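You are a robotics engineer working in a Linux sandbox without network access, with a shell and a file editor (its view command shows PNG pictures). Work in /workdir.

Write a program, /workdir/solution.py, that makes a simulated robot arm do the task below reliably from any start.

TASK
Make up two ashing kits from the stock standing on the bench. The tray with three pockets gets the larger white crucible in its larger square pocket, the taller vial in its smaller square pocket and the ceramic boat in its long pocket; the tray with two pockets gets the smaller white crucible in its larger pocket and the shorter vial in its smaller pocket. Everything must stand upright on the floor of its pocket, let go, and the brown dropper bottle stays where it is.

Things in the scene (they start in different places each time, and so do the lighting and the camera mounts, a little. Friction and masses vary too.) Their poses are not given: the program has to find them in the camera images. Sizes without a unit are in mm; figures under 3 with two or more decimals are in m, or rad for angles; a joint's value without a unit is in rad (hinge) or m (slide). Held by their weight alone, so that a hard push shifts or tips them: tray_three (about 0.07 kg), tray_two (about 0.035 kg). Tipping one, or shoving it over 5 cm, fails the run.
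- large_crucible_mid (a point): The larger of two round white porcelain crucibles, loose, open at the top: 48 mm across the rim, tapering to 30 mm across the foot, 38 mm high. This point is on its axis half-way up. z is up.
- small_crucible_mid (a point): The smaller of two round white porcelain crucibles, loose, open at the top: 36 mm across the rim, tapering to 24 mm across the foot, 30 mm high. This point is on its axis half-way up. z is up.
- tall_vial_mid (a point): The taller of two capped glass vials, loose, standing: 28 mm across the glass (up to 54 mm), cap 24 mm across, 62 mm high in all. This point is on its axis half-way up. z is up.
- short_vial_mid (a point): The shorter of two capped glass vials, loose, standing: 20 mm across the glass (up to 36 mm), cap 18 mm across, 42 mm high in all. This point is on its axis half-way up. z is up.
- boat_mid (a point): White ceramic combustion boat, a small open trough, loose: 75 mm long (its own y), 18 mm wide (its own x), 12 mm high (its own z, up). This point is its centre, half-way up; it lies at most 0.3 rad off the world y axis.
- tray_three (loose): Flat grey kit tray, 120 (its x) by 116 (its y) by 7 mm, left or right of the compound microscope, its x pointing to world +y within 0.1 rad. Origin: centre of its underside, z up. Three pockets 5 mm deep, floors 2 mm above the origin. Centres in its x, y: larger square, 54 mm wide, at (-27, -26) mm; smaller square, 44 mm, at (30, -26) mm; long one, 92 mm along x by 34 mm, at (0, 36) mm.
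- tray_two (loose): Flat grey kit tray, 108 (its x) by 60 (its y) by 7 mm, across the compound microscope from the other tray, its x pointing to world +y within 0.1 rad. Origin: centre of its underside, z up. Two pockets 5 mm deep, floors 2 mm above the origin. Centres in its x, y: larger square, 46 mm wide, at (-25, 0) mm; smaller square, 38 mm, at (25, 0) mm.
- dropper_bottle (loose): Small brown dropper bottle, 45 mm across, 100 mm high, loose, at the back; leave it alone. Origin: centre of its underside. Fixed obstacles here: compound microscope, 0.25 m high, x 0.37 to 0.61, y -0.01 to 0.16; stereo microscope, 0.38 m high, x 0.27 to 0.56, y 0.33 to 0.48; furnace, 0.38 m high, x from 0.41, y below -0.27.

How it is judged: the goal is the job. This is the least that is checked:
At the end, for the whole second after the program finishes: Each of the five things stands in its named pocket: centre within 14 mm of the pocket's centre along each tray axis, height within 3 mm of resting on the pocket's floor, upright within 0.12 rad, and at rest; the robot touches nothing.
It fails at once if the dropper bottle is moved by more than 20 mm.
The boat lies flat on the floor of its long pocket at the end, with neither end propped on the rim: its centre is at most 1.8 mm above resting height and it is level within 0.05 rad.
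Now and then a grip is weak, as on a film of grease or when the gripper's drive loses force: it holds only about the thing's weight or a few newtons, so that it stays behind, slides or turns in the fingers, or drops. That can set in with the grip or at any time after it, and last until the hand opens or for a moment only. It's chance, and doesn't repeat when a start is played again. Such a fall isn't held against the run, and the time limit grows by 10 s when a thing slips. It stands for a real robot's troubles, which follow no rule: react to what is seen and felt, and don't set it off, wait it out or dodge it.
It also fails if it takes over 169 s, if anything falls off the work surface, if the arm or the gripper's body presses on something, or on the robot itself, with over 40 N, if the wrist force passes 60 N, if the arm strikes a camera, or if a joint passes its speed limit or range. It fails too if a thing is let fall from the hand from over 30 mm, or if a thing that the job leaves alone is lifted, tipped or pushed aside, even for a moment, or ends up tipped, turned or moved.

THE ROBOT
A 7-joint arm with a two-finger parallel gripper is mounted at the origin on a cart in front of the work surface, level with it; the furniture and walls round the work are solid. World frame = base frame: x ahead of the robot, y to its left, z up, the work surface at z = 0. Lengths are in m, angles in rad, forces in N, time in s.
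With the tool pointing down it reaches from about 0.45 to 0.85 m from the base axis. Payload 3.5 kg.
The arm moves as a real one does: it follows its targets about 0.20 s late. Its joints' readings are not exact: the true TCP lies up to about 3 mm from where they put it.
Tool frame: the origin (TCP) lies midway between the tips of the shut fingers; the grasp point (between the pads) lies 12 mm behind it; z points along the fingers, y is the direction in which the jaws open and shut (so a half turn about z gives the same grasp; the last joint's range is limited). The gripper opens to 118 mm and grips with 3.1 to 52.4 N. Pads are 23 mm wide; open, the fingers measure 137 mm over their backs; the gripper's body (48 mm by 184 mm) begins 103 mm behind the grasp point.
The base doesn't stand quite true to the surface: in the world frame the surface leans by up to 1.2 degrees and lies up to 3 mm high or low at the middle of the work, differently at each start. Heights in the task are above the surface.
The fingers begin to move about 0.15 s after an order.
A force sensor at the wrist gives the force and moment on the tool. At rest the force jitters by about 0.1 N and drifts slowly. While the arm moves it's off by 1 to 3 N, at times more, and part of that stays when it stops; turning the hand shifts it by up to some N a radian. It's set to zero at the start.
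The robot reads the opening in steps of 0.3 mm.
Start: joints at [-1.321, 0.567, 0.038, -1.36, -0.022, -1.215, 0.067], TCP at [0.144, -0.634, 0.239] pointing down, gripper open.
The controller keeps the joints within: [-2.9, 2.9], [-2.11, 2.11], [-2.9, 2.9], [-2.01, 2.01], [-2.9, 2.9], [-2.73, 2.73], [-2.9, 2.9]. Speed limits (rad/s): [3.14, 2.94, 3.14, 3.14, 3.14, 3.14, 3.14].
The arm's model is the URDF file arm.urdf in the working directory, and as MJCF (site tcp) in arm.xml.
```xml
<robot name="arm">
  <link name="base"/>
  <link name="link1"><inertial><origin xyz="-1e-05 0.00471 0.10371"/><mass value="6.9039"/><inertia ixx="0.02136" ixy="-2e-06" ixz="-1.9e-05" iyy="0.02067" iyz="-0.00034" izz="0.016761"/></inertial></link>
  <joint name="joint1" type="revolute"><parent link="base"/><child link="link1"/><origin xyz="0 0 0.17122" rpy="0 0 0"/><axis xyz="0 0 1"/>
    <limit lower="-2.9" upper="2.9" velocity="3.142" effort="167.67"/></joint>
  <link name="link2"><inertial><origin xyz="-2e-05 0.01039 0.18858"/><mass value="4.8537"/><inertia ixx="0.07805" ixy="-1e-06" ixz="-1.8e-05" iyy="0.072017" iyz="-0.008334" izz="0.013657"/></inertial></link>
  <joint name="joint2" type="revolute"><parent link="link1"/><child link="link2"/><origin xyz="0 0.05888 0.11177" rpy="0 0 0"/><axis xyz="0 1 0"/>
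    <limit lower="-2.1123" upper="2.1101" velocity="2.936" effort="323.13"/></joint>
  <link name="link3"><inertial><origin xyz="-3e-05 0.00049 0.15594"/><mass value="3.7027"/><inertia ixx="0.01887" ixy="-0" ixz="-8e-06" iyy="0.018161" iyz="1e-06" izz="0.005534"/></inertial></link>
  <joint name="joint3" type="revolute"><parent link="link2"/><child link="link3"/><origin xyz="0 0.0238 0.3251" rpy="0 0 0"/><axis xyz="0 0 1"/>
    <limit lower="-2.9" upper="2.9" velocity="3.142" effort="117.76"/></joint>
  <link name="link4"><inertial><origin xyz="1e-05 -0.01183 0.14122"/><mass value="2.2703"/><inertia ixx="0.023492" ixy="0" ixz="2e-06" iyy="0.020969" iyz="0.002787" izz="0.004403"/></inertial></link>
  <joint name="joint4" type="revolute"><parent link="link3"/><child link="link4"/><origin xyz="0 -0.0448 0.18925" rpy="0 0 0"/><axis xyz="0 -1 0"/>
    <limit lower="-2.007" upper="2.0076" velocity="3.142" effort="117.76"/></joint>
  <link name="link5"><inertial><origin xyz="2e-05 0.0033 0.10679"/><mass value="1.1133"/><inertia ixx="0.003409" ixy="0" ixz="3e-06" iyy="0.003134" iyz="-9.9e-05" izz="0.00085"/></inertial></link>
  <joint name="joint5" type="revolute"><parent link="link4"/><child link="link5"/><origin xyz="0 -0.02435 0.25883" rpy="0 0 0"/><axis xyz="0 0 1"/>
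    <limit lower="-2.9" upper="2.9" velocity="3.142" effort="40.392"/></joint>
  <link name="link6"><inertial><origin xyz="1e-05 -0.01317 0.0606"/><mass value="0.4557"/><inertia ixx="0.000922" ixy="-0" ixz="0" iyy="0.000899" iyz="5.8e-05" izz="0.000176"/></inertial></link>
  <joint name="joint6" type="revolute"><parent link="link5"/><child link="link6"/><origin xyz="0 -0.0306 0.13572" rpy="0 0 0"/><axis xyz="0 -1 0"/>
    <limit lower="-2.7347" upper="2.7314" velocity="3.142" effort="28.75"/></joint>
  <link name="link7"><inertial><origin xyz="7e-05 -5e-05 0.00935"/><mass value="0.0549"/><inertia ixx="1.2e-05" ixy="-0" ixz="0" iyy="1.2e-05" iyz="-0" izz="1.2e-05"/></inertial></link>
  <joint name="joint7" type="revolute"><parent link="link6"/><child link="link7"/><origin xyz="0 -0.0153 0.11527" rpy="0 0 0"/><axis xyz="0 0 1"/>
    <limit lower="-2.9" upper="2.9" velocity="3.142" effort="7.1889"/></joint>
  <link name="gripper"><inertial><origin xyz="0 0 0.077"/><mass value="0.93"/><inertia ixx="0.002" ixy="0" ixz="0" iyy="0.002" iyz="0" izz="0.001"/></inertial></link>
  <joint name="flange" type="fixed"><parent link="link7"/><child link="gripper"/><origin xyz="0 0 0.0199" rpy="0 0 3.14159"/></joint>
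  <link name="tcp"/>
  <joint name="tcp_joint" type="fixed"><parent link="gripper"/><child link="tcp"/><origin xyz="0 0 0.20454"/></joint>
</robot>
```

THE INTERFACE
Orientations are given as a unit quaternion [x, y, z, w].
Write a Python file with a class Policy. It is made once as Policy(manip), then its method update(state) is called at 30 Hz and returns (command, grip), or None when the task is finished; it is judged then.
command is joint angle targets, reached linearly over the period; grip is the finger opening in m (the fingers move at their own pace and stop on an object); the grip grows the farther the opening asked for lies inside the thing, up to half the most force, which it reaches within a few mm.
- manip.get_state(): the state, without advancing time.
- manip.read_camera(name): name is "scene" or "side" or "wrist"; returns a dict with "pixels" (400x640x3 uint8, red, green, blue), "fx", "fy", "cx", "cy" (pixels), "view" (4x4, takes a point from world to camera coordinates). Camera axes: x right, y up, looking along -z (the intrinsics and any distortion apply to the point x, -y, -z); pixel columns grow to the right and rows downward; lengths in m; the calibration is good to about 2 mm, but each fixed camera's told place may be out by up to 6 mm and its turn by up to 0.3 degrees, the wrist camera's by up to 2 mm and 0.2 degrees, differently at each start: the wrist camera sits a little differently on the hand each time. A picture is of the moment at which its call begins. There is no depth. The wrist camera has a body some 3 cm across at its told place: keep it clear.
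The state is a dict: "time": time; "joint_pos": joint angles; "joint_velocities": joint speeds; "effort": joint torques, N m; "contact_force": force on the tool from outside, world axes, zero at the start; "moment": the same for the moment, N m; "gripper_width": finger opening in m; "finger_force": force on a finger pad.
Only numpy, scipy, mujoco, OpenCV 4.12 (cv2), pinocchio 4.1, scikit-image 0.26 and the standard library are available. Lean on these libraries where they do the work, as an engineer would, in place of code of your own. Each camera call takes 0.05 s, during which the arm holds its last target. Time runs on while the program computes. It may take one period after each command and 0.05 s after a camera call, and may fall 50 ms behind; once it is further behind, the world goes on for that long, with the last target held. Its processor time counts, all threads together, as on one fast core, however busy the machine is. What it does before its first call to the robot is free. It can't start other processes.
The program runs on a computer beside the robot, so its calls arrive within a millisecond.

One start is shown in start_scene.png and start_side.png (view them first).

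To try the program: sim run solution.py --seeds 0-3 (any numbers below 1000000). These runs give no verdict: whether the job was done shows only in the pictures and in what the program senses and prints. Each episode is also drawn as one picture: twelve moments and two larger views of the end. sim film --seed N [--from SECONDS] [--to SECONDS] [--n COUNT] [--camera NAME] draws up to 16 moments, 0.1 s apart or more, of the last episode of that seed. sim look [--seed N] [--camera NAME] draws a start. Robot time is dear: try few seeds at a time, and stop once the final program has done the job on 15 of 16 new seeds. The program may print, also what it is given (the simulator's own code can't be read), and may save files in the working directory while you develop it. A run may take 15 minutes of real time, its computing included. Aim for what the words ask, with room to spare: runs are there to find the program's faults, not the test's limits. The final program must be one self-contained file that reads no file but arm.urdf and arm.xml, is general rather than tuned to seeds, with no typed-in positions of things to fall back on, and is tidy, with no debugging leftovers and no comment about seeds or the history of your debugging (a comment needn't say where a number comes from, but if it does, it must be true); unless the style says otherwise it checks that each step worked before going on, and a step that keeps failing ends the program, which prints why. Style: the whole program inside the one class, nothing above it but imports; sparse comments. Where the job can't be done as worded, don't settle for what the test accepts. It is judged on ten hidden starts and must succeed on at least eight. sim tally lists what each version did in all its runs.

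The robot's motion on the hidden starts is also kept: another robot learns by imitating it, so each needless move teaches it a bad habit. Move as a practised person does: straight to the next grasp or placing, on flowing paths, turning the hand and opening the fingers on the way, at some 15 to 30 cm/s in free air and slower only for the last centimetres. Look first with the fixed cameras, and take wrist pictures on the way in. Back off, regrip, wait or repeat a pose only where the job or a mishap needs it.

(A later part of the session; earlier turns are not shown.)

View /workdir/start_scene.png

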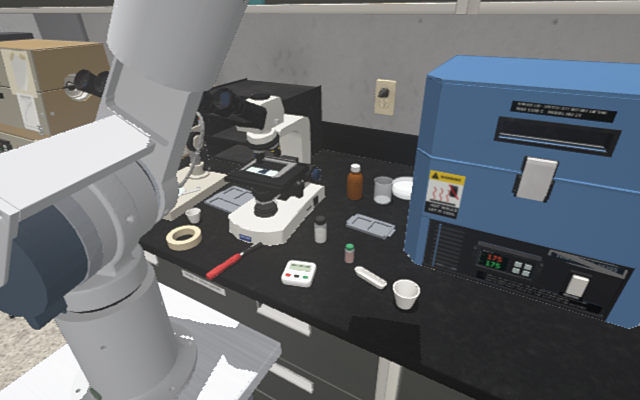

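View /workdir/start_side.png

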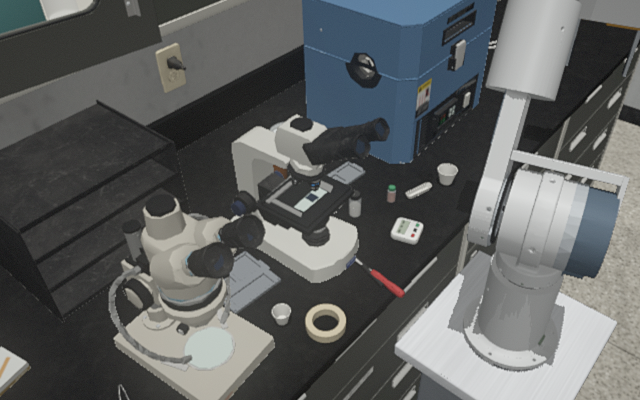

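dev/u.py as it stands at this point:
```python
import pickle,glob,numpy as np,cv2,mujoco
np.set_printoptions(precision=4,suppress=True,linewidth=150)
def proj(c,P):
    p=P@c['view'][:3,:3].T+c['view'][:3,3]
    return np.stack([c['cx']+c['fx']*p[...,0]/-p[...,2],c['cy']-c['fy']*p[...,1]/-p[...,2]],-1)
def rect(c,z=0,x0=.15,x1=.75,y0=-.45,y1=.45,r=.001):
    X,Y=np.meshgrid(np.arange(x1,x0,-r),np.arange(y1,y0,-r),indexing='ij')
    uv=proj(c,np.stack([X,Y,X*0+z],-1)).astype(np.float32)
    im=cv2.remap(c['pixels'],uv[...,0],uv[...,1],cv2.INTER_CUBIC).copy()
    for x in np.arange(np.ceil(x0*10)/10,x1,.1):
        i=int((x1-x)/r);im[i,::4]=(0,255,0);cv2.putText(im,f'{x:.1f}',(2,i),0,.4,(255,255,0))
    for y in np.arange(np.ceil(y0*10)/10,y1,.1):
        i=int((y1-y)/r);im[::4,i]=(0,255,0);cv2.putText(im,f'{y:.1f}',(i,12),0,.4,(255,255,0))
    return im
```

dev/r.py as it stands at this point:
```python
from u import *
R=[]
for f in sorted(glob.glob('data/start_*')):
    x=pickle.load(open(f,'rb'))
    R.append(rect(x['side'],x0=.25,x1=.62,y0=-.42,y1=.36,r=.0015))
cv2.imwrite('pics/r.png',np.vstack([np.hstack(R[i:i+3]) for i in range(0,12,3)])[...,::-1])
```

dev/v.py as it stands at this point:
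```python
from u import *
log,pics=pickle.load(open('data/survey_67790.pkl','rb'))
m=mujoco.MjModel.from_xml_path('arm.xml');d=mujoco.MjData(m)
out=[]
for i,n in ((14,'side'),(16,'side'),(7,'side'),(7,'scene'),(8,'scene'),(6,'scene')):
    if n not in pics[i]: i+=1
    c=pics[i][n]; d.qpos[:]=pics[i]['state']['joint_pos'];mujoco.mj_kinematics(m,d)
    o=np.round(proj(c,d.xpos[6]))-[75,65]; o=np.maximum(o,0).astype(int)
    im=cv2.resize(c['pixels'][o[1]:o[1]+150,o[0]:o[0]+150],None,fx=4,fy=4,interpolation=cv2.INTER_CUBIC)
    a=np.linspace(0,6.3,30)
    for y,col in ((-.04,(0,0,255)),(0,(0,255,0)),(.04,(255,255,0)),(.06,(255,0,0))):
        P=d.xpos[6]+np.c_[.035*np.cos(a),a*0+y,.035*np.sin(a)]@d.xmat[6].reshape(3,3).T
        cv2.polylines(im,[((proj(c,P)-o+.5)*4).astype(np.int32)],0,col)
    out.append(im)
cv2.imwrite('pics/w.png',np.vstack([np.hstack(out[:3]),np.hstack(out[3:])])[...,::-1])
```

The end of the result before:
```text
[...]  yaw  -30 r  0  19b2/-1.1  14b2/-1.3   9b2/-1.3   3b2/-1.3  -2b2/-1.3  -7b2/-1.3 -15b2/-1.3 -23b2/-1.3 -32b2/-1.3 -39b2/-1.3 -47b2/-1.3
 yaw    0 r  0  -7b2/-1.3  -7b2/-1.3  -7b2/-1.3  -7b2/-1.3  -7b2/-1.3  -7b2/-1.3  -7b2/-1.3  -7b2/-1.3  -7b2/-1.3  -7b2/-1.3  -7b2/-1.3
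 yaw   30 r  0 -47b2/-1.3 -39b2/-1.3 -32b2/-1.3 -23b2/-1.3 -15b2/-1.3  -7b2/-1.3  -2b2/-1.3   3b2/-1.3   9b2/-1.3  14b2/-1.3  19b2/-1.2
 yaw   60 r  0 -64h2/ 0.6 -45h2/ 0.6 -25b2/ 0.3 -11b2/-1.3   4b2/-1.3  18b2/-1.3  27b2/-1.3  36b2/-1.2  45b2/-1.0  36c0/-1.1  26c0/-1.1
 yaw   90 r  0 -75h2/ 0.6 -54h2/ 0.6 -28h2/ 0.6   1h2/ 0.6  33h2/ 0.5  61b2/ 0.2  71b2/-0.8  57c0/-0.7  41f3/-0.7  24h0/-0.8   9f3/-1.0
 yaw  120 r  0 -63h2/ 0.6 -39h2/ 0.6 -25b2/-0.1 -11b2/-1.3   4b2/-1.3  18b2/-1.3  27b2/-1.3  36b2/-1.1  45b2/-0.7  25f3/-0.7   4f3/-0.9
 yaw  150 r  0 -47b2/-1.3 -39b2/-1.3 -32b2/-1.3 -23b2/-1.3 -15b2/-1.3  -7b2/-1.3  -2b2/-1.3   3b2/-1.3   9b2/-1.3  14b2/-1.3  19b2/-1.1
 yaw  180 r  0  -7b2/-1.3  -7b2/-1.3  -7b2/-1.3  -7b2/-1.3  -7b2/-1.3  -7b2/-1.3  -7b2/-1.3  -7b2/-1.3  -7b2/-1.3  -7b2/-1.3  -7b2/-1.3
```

```bash
cd /workdir; cat > solution.py <<'E'
import itertools
from types import SimpleNamespace

import cv2
import mujoco
import numpy as np
from scipy.ndimage import gaussian_filter1d, maximum_filter
from scipy.spatial.transform import Rotation


class Policy:
    """Makes up two ashing kits.

    A Kalman filter fits the things' outlines to the pictures and tracks the bench plane and
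    the camera mounts with them. A hand pose is (x, y, z, yaw, lean, roll, joint 3): lean is
    about the jaw axis, and joint 3 swings the elbow out to reach close to the base.
    """

    DT = 1 / 30
    CAMERAS = ("scene", "side", "wrist")
    POCKET_FLOOR = 0.002
    # Boxes (low corner, high corner) above the bench.
    FIXED = np.array([
        [0.37, -0.01, -1, 0.61, 0.16, 0.25],  # compound microscope
        [0.34, 0.01, 0.25, 0.49, 0.115, 0.335],  # its head, which stands above that box
        [0.275, 0.01, 0.28, 0.35, 0.115, 0.375],  # its eyepieces
        [0.27, 0.33, -1, 0.56, 0.48, 0.38],  # stereo microscope
        [0.41, -0.9, -1, 0.9, -0.27, 0.38],  # furnace
    ])

    def __init__(self, manip):
        cv2.setNumThreads(1)
        self.manip = manip
        self.model = mujoco.MjModel.from_xml_path("arm.xml")
        self.data = mujoco.MjData(self.model)
        three, two = self.make_tray("tray_three", 0.120, 0.116), self.make_tray("tray_two", 0.108, 0.060)
        self.trays = [three, two]
        self.items = [
            self.make_item("large crucible", [(0, 0.015), (0.038, 0.024)], three, (-0.027, -0.026), 0.054),
            self.make_item("small crucible", [(0, 0.012), (0.030, 0.018)], two, (-0.025, 0), 0.046),
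            self.make_item("tall vial", [(0, 0.014), (0.054, 0.014), (0.062, 0.012)], three, (0.030, -0.026), 0.044),
            self.make_item("short vial", [(0, 0.010), (0.036, 0.010), (0.042, 0.009)], two, (0.025, 0), 0.038),
            self.make_item("boat", [(0, 0.008), (0.012, 0.009)], three, (0, 0.036), 0.034, straight=0.057),
        ]
        # Filter state: bench height and slopes, six mount errors per camera, then for each thing
        # its centre, its yaw and how many pixels too large it looks.
        sigma = [0.002, 0.012, 0.012] + 2 * ([0.0035] * 3 + [0.003] * 3) + [0.0011] * 3 + [0.002] * 3
        for thing in self.trays + self.items:
            thing.slot = np.arange(5) + len(sigma)
            sigma += [0] * 5
        self.mean, self.cov = np.zeros(len(sigma)), np.diag(np.square(sigma))
        self.held = None
#INIT

    @staticmethod
    def make_tray(name, length, width):
        points = np.array(list(itertools.product((-0.5, 0.5), repeat=3))) * [length, width, 0.007]
        return SimpleNamespace(name=name, kind="tray", points=points, height=0.007, rest=np.eye(3), seen=-1)

    @staticmethod
    def make_item(name, profile, tray, pocket, pocket_width, straight=0):
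        """profile lists (height, radius); straight is the length between the boat's round ends."""
        angle = (np.arange(32) + 0.5) * np.pi / 16
        height = profile[-1][0]
        points = np.vstack([np.c_[r * np.cos(angle), r * np.sin(angle) + np.sign(np.sin(angle)) * straight / 2,
                                  np.full(32, z - height / 2)] for z, r in profile])
        return SimpleNamespace(name=name, kind=name.split()[-1], points=points, height=height, profile=profile,
                               width=2 * profile[1][1], tray=tray, pocket=np.array(pocket),
                               play=pocket_width / 2 - profile[0][1], rest=np.eye(3), seen=-1)

    # ---- Where things are

    def bench_height(self, p):
        return self.mean[0] + self.mean[1] * (p[..., 0] - 0.45) + self.mean[2] * p[..., 1]

    def bench_turn(self, yaw):
        c, s, (a, b) = np.cos(yaw), np.sin(yaw), self.mean[1:3]
        return np.array([[1, 0, -a], [0, 1, -b], [a, b, 1]]) @ [[c, -s, 0], [s, c, 0], [0, 0, 1]]

    def centre(self, thing):
        return self.mean[thing.slot[:3]]

    def yaw(self, thing):
        return self.mean[thing.slot[3]]

    def attitude(self, thing):
        return self.bench_turn(self.yaw(thing)) @ thing.rest

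    def seat(self, item):
        """Where the item's centre is when it stands in its pocket."""
        above = self.POCKET_FLOOR + (item.height - item.tray.height) / 2
        return self.centre(item.tray) + self.attitude(item.tray) @ np.r_[item.pocket, above]

    def introduce(self, thing, xy, yaw, spread, support=0.0):
        """Starts a thing's estimate afresh, resting `support` above the bench."""
        link = np.eye(len(self.mean))
        link[thing.slot] = 0
        link[thing.slot[2], :3] = 1, xy[0] - 0.45, xy[1]
        self.mean, self.cov = link @ self.mean, link @ self.cov @ link.T
        self.mean[thing.slot] += *xy[:2], support - (thing.points @ thing.rest[2]).min(), yaw, 0
        self.cov[thing.slot, thing.slot] += np.square([spread, spread, 0.001, 0.1, 0.3])

    # ---- Pictures

    def picture(self, name):
        state = self.manip.get_state()
        cam = SimpleNamespace(name=name, time=state["time"], **self.manip.read_camera(name))
        cam.slot = 3 + 6 * self.CAMERAS.index(name) + np.arange(6)
        cam.grey = cv2.cvtColor(cam.pixels, cv2.COLOR_RGB2GRAY).astype(np.float32)
        cam.hidden = np.zeros(cam.grey.shape, np.uint8)
        if name == "wrist":
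            self.mask_hand(cam, state)
        return cam

    def mask_hand(self, cam, state):
        origin, axes = (a[0, -1] for a in self.forward(state["joint_pos"][None]))
        gap = state["gripper_width"] / 2
        parts = [np.array([[x, side * (gap + y), z] for x in (-0.012, 0.012)
                           for y, z in ((0, 0), (0.010, 0), (0, -0.11), (0.017, -0.11))]) for side in (-1, 1)]
        parts.append(np.array(list(itertools.product((-0.024, 0.024), (-0.092, 0.092), (-0.105, -0.15)))))
        if self.held:
            parts.append(self.held.in_hand)
        for part in parts:
            hull = cv2.convexHull(self.project(cam, origin + part @ axes.T).astype(np.int32))
            cv2.fillConvexPoly(cam.hidden, hull, 1)
        cam.hidden = cv2.dilate(cam.hidden, np.ones((11, 11), np.uint8))

    def to_camera(self, cam, points):
        error = self.mean[cam.slot]
        turn = cv2.Rodrigues(error[3:])[0]
        return points @ (turn @ cam.view[:3, :3]).T + turn @ cam.view[:3, 3] + error[:3]

    def project(self, cam, points):
        p = self.to_camera(cam, points)
        return p[..., :2] / np.maximum(-p[..., 2:], 0.01) * [cam.fx, -cam.fy] + [cam.cx, cam.cy]

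    @staticmethod
    def sample(image, uv, outside=0):
        uv = uv.astype(np.float32)
        return cv2.remap(image, uv, None, cv2.INTER_LINEAR, borderValue=outside)

    def outline(self, cam, thing, centre, attitude, count=48):
        """Points along the silhouette, as offsets from the centre, and their outward image normals."""
        uv = self.project(cam, centre + thing.points @ attitude.T)
        hull = cv2.convexHull(uv.astype(np.float32), returnPoints=False)[:, 0]
        hull = np.r_[hull, hull[0]]
        edge = np.diff(uv[hull], axis=0)
        length = np.hypot(*edge.T) + 1e-9
        run = np.r_[0, np.cumsum(length)]
        at = (np.arange(count) + 0.5) / count * run[-1]
        i = np.searchsorted(run, at) - 1
        share = ((at - run[i]) / length[i])[:, None]
        points = thing.points[hull[i]] * (1 - share) + thing.points[hull[i + 1]] * share
        normals = edge[i, ::-1] * [1, -1] / length[i, None]
        keep = np.ones(count, bool)
        if thing.kind == "tray":  # the handles in the middle of its ends are not in the model
            keep = np.abs(points[:, 1]) > 0.022
        return points[keep] @ attitude.T, normals[keep]

    def match(self, cam, thing, centres, attitude, reach=1.3):
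        """For each of some nearby centres, how well the outline parts bright from dark (0 to 1)."""
        middle = centres.mean(0)
        offsets, normals = self.outline(cam, thing, middle, attitude, 32)
        shape = self.project(cam, middle + offsets) - self.project(cam, middle)
        uv = self.project(cam, centres)[:, None] + shape
        inside, outside = (self.sample(cam.grey, uv + k * normals) + 5 for k in (-reach, reach))
        visible = self.sample(cam.hidden, uv, 1) == 0
        step = np.clip(np.log(inside / outside) / 0.6, -0.3, 1) * visible
        return step.sum(1) / np.maximum(visible.sum(1), 0.6 * len(normals))

    def find_edges(self, cam, uv, normals, reach):
        """Distance along each normal to the strongest bright-to-dark step, and whether there is one."""
        steps = np.arange(-reach - 2, reach + 2.1, 0.5)
        line = uv[:, None] + steps[:, None] * normals[:, None]
        value = self.sample(cam.grey, line) + 5
        contrast = np.log(value[:, 2:-6] / value[:, 6:-2])
        best = (contrast - 0.03 * np.abs(steps[4:-4])).argmax(1)
        rows = np.arange(len(uv))
        window = best[:, None] + np.arange(1, 7)
        drop = np.maximum(value[rows[:, None], window] - value[rows[:, None], window + 1], 1e-3)
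        shift = (drop * (steps[window] + 0.25)).sum(1) / drop.sum(1)
        visible = self.sample(cam.hidden, line, 1).max(1) == 0
        return shift, visible & (contrast[rows, best] > 0.3), visible

    def measure(self, cam, thing, start=None):
        """Fits the thing's outline to one picture; a good fit updates the filter."""
        slot, prior, wrist = thing.slot, self.mean.copy(), cam.name == "wrist"
        centre = self.centre(thing)
        depth = -self.to_camera(cam, centre)[2]
        if depth < 0.1 or np.any(np.abs(self.project(cam, centre) - [320, 200]) > [320, 200]):
            return False
        if start is None:
            span = np.clip(3 * np.sqrt(self.cov[slot[:2], slot[:2]].max()), 0.006, 0.03)
            grid = np.linspace(-span, span, 15)
            centres = centre + np.array([(x, y, 0) for x in grid for y in grid])
            reach = max(1.3, span / 7 * cam.fx / depth)
            start = centres[self.match(cam, thing, centres, self.attitude(thing), reach).argmax()]
        self.mean[slot[:2]] = start[:2]
        cov = self.cov.copy()
        cov[slot[:4], slot[:4]] += np.square([0.0004, 0.0004, 0.0001, 0.003])
        for reach, scale in ((4, 2.0), (3, 1.0), (2, 0.6), (2, 0.6)):
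            centre = self.centre(thing)
            offsets, normals = self.outline(cam, thing, centre, self.attitude(thing))
            shift, found, visible = self.find_edges(cam, self.project(cam, centre + offsets), normals, reach)
            if found.sum() < 12:
                self.mean = prior
                return False
            offsets, error = offsets[found], shift[found] - self.mean[slot[4]]
            p = self.to_camera(cam, centre + offsets)
            flat = normals[found] * [cam.fx, -cam.fy] / -p[:, 2:]
            by_camera = np.c_[flat, (flat * p[:, :2]).sum(1) / -p[:, 2]]
            by_world = by_camera @ cam.view[:3, :3]
            jac = np.zeros((len(p), len(prior)))
            jac[:, cam.slot] = np.c_[by_camera, np.cross(p, by_camera)]
            jac[:, slot] = np.c_[by_world, np.cross(offsets, by_world)[:, 2], np.ones(len(p))]
            noise = np.diag(0.5 ** 2 * (1 + (error / scale) ** 2) ** 2) + 0.0006 ** 2 * by_world @ by_world.T
            gain = np.linalg.solve(jac @ cov @ jac.T + noise, jac @ cov).T
            self.mean = prior + gain @ (error + jac @ (self.mean - prior))
        agree = (np.abs(error) < 1).sum()
        if agree < (0.6 if wrist else 0.4) * max(visible.sum(), 0.6 * len(visible)):
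            self.mean = prior
            return False
        self.cov = cov - gain @ jac @ cov
        self.cov = (self.cov + self.cov.T) / 2
        if wrist:
            thing.seen = cam.time
        return True

    def score_map(self, cam, thing, grid, allowed, attitudes, reach=1.3):
        """Best match, and the attitude that gives it, for a thing resting at each grid point."""
        score, choice = np.zeros(allowed.shape), np.zeros(allowed.shape, int)
        rows, cols = np.nonzero(allowed)
        cell = rows // 24 * 100 + cols // 24
        for key in np.unique(cell):
            at = rows[cell == key], cols[cell == key]
            each = np.array([self.match(cam, thing, grid[at] - [0, 0, (thing.points @ a[2]).min()], a, reach)
                             for a in attitudes])
            score[at], choice[at] = each.max(0), each.argmax(0)
        return score, choice

    def bench_grid(self, step, margin):
        """Grid over the reachable bench, and which points are `margin` clear of the fixed obstacles."""
        grid = np.stack(np.meshgrid(np.arange(0.22, 0.66, step), np.arange(-0.48, 0.33, step), [0.0],
                                    indexing="ij"), -1)[:, :, 0]
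        free = np.ones(grid.shape[:2], bool)
        for box in self.FIXED[self.FIXED[:, 2] < 0]:
            free &= np.any((grid[..., :2] < box[:2] - margin) | (grid[..., :2] > box[3:5] + margin), axis=2)
        grid[..., 2] = self.bench_height(grid)
        return grid, free

    def small_bright(self, cam, points):
        """Whether each point is seen on a bright patch no wider than the largest item."""
        floor = cv2.morphologyEx(cam.grey, cv2.MORPH_OPEN, np.ones((2 * [71 if cam.name == "wrist" else 33]), np.uint8))
        return self.sample(cam.grey / (floor + 5), self.project(cam, points)) > 1.5

    def is_green(self, cam, points):
        pixels = self.sample(cam.pixels, self.project(cam, points)).astype(float)
        return pixels[..., 1] > 1.25 * pixels[..., 0] + 8

    def survey(self):
        """Finds the trays and the items with the two fixed cameras."""
        cams = [self.picture("scene"), self.picture("side")]
        grid, free = self.bench_grid(0.005, 0.04)
        free &= grid[..., 0] > self.FIXED[0, 0] + 0.04
        yaws = np.pi / 2 + np.array([-0.06, 0.06])
        maps = {t.name: [self.score_map(c, t, grid, free, [self.bench_turn(y) for y in yaws], 2) for c in cams]
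                for t in self.trays}
        left = grid[..., 1] > self.FIXED[0, 1]
        total = {name: sum(maximum_filter(s, 5) + 0.1 * s for s, _ in pair) for name, pair in maps.items()}
        sides = max(([left, ~left], [~left, left]),
                    key=lambda sides: sum(total[t.name][s].max() for t, s in zip(self.trays, sides)))
        found = [(t, grid, maps[t.name], yaws, np.unravel_index((total[t.name] * s).argmax(), s.shape))
                 for t, s in zip(self.trays, sides)]

        grid, free = self.bench_grid(0.003, 0.01)
        allowed = [free & self.small_bright(c, grid + [0, 0, 0.012]) for c in cams]
        options = []
        for item in self.items:
            yaws = np.array([-0.22, 0, 0.22] if item.kind == "boat" else [0])
            pair = [self.score_map(c, item, grid, a, [self.bench_turn(y) for y in yaws]) for c, a in zip(cams, allowed)]
            for cam, (score, _) in zip(cams, pair):
                score[self.is_green(cam, grid + [0, 0, item.height - 0.002]) != (item.name == "short vial")] *= 0.5
            options.append((sum(maximum_filter(s, 9) + 0.1 * s for s, _ in pair), item, pair, yaws))
        while options:
            total, item, pair, yaws = options.pop(int(np.argmax([o[0].max() for o in options])))
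            at = np.unravel_index(total.argmax(), total.shape)
            self.note(item.name, round(total[at], 2), grid[at], [round(o[0][at],2) for o in options])
            if total[at] < 0.9:
                raise RuntimeError(f"the {item.name} is not to be seen on the bench")
            found.insert(0, (item, grid, pair, yaws, at))
            for other in options:
                other[0][np.linalg.norm(grid - grid[at], axis=2) < 0.05] = 0

        for thing, grid, pair, yaws, at in found[::-1]:
            near = np.linalg.norm(grid - grid[at], axis=2) < 0.025
            peaks = [np.unravel_index((s * near).argmax(), s.shape) for s, _ in pair]
            best = int(np.argmax([s[p] for (s, _), p in zip(pair, peaks)]))
            self.introduce(thing, grid[at], yaws[pair[best][1][peaks[best]]], 0.03)
            for i in (best, 1 - best):
                drop = np.linalg.inv(cams[i].view)[:3, 3] - grid[peaks[i]]
                self.note(thing.name, i, round(pair[i][0][peaks[i]],2), self.measure(cams[i], thing, grid[peaks[i]] + drop * self.bench_height(grid[at]) / drop[2]))

    def note(self, *a):
        pass

    def forward(self, joints):
        """Origins and axes of the seven links and of the TCP, for each row of joint angles."""
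        origins, axes = np.empty((len(joints), 8, 3)), np.empty((len(joints), 8, 9))
        for i, q in enumerate(joints):
            self.data.qpos = q
            mujoco.mj_kinematics(self.model, self.data)
            origins[i], axes[i] = self.data.xpos[1:], self.data.xmat[1:]
            origins[i, -1] = self.data.site_xpos[0]
        return origins, axes.reshape(-1, 8, 3, 3)
E
cat > dev/t1.py <<'E'
from u import *
import sys,time;sys.path.insert(0,'.')
from solution import Policy
class M:
    def __init__(s,x):s.x=x
    def get_state(s):return s.x['state']
    def read_camera(s,n):return s.x[n]
def draw(p,cam):
    im=cv2.resize(cam.pixels,None,fx=2,fy=2,interpolation=cv2.INTER_CUBIC)
    im[cv2.resize(cam.hidden,None,fx=2,fy=2)>0,2]=160
    for i,t in enumerate(p.trays+p.items):
        if -p.to_camera(cam,p.centre(t))[2]<.05: continue
        o,n=p.outline(cam,t,p.centre(t),p.attitude(t))
        for u in p.project(cam,p.centre(t)+o): cv2.circle(im,tuple(np.round(u*2+.5).astype(int)),1,[(255,0,0),(0,255,0),(255,0,0),(0,255,0),(255,0,255),(0,128,255),(255,160,0)][i],-1)
    return im
if __name__=='__main__':
  S=[]
  for f in sorted(glob.glob('data/start_*')):
    x=pickle.load(open(f,'rb'));p=Policy(M(x));N=[];p.note=lambda *a:N.append(a);t=time.process_time();p.survey();print(f,round(time.process_time()-t,2),p.mean[:3])
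    print('  ',[(n[0],float(n[1]),float(max(n[3]+[0]))) for n in N[:5]]);print('   failed',[n[:3] for n in N[5:] if not n[3]])
    print('  ',*[p.mean[t.slot[:4]][[0,1,3]].round(3) for t in p.trays+p.items])
    S.append(draw(p,p.picture('side'))[280:720,380:1000])
  cv2.imwrite('pics/w.png',np.vstack([np.hstack(S[i:i+3]) for i in range(0,12,3)])[...,::-1])
E
OMP_NUM_THREADS=1 python3 dev/t1.py
```

View /workdir/pics/w.png

```text
data/start_39776.pkl 1.07 [-0.0015  0.0066  0.0021]
   [('small crucible', 2.13, 1.07), ('short vial', 2.08, 0.76), ('boat', 2.08, 0.57), ('large crucible', 2.08, 0.94), ('tall vial', 1.86, 0.0)]
   failed []
   [ 0.532 -0.157  1.481] [0.48  0.258 1.498] [ 0.404 -0.159  0.051] [ 0.423 -0.073 -0.012] [ 0.341 -0.317  0.011] [ 0.365 -0.246 -0.015] [0.358 0.247 0.223]
data/start_55990.pkl 1.34 [-0.0009  0.009   0.0233]
   [('boat', 2.17, 0.83), ('small crucible', 2.17, 1.27), ('short vial', 2.1, 0.86), ('large crucible', 2.09, 1.13), ('tall vial', 1.85, 0.0)]
   failed []
   [ 0.534 -0.154  1.488] [0.497 0.262 1.47 ] [ 0.363  0.256 -0.007] [ 0.428 -0.062  0.002] [ 0.341 -0.309 -0.01 ] [ 0.371 -0.235  0.004] [ 0.406 -0.16  -0.231]
data/start_64822.pkl 1.18 [-0.0004  0.0055  0.0194]
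   [('boat', 2.2, 0.84), ('small crucible', 2.2, 1.11), ('short vial', 2.15, 0.68), ('large crucible', 2.04, 1.07), ('tall vial', 1.9, 0.0)]
   failed []
   [0.482 0.249 1.527] [ 0.548 -0.153  1.464] [0.364 0.248 0.038] [ 0.379 -0.234 -0.017] [ 0.426 -0.068 -0.017] [ 0.349 -0.313  0.01 ] [ 0.406 -0.161  0.221]
data/start_66933.pkl 1.13 [-0.0006 -0.0016 -0.0005]
   [('small crucible', 2.15, 1.12), ('boat', 2.09, 0.68), ('large crucible', 2.01, 1.0), ('short vial', 1.98, 0.78), ('tall vial', 1.84, 0.0)]
   failed []
   [0.499 0.264 1.632] [ 0.543 -0.156  1.656] [ 0.371 -0.228 -0.01 ] [ 0.43  -0.062 -0.007] [ 0.336 -0.311  0.009] [0.36  0.259 0.01 ] [ 0.405 -0.164  0.246]
data/start_67790.pkl 1.02 [-0.0004  0.0065  0.0214]
   [('small crucible', 2.13, 1.15), ('large crucible', 2.13, 0.89), ('short vial', 2.11, 0.78), ('boat', 2.02, 0.55), ('tall vial', 1.77, 0.0)]
   failed []
   [ 0.543 -0.163  1.464] [0.505 0.261 1.59 ] [ 0.362 -0.238  0.011] [ 0.405 -0.169 -0.017] [ 0.423 -0.072 -0.002] [ 0.347 -0.312 -0.009] [0.355 0.26  0.11 ]
data/start_68458.pkl 1.49 [0.0006 0.0002 0.0092]
   [('boat', 2.16, 0.84), ('short vial', 2.16, 1.23), ('large crucible', 2.12, 1.29), ('small crucible', 2.08, 1.06), ('tall vial', 1.66, 0.0)]
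   failed []
   [ 0.545 -0.158  1.543] [0.517 0.259 1.537] [ 0.405 -0.157 -0.022] [ 0.339 -0.323  0.016] [0.363 0.25  0.008] [ 0.382 -0.234  0.012] [ 0.428 -0.077 -0.204]
data/start_68459.pkl 1.13 [-0.0004 -0.0074  0.0021]
   [('large crucible', 2.2, 1.35), ('boat', 2.19, 0.72), ('small crucible', 2.16, 1.09), ('short vial', 2.02, 0.89), ('tall vial', 1.92, 0.0)]
   failed []
   [0.49  0.249 1.658] [ 0.539 -0.152  1.552] [ 0.426 -0.076 -0.051] [ 0.332 -0.313 -0.037] [ 0.374 -0.245 -0.009] [0.362 0.251 0.013] [ 0.403 -0.171 -0.201]
data/start_80142.pkl 1.1 [ 0.     -0.0097  0.0129]
   [('large crucible', 2.17, 1.18), ('small crucible', 2.17, 1.14), ('short vial', 2.16, 0.73), ('boat', 1.94, 0.54), ('tall vial', 1.8, 0.0)]
   failed []
   [ 0.551 -0.159  1.494] [0.499 0.249 1.617] [ 0.349 -0.308  0.012] [ 0.437 -0.074 -0.   ] [ 0.375 -0.232  0.008] [ 0.41  -0.168  0.047] [ 0.357  0.252 -0.102]
data/start_83028.pkl 1.07 [-0.0014  0.0136  0.002 ]
   [('small crucible', 2.19, 1.16), ('short vial', 2.19, 0.79), ('boat', 2.17, 0.56), ('large crucible', 2.12, 0.9), ('tall vial', 1.58, 0.0)]
   failed []
   [0.481 0.25  1.588] [ 0.528 -0.16   1.502] [ 0.329 -0.316  0.015] [ 0.403 -0.161 -0.008] [0.356 0.251 0.012] [ 0.433 -0.077  0.017] [ 0.367 -0.235 -0.287]
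data/start_84723.pkl 1.1 [ 0.0004 -0.0027  0.0024]
   [('small crucible', 2.19, 1.08), ('large crucible', 2.17, 1.07), ('short vial', 2.15, 0.7), ('boat', 2.04, 0.6), ('tall vial', 1.77, 0.0)]
   failed []
   [ 0.548 -0.159  1.487] [0.497 0.249 1.523] [ 0.34  -0.31   0.045] [ 0.411 -0.171 -0.006] [ 0.374 -0.233 -0.003] [ 0.435 -0.072  0.006] [ 0.357  0.25  -0.081]
data/start_85060.pkl 0.95 [-0.0004  0.0177  0.0182]
   [('small crucible', 2.19, 1.09), ('boat', 2.16, 0.72), ('large crucible', 2.13, 0.88), ('short vial', 1.95, 0.64), ('tall vial', 1.48, 0.0)]
   failed []
   [ 0.546 -0.156  1.596] [0.502 0.245 1.561] [ 0.365 -0.242  0.019] [ 0.428 -0.071 -0.005] [0.351 0.251 0.013] [ 0.342 -0.317  0.011] [ 0.401 -0.156  0.269]
data/start_92035.pkl 1.07 [ 0.0001  0.0022 -0.0017]
   [('boat', 2.13, 0.73), ('large crucible', 2.11, 1.27), ('small crucible', 2.1, 1.01), ('short vial', 2.08, 0.71), ('tall vial', 1.77, 0.0)]
   failed []
   [ 0.537 -0.154  1.633] [0.511 0.245 1.554] [ 0.407 -0.167 -0.01 ] [ 0.34  -0.324 -0.015] [ 0.366 -0.239 -0.003] [ 0.425 -0.08  -0.003] [0.356 0.245 0.068]
```

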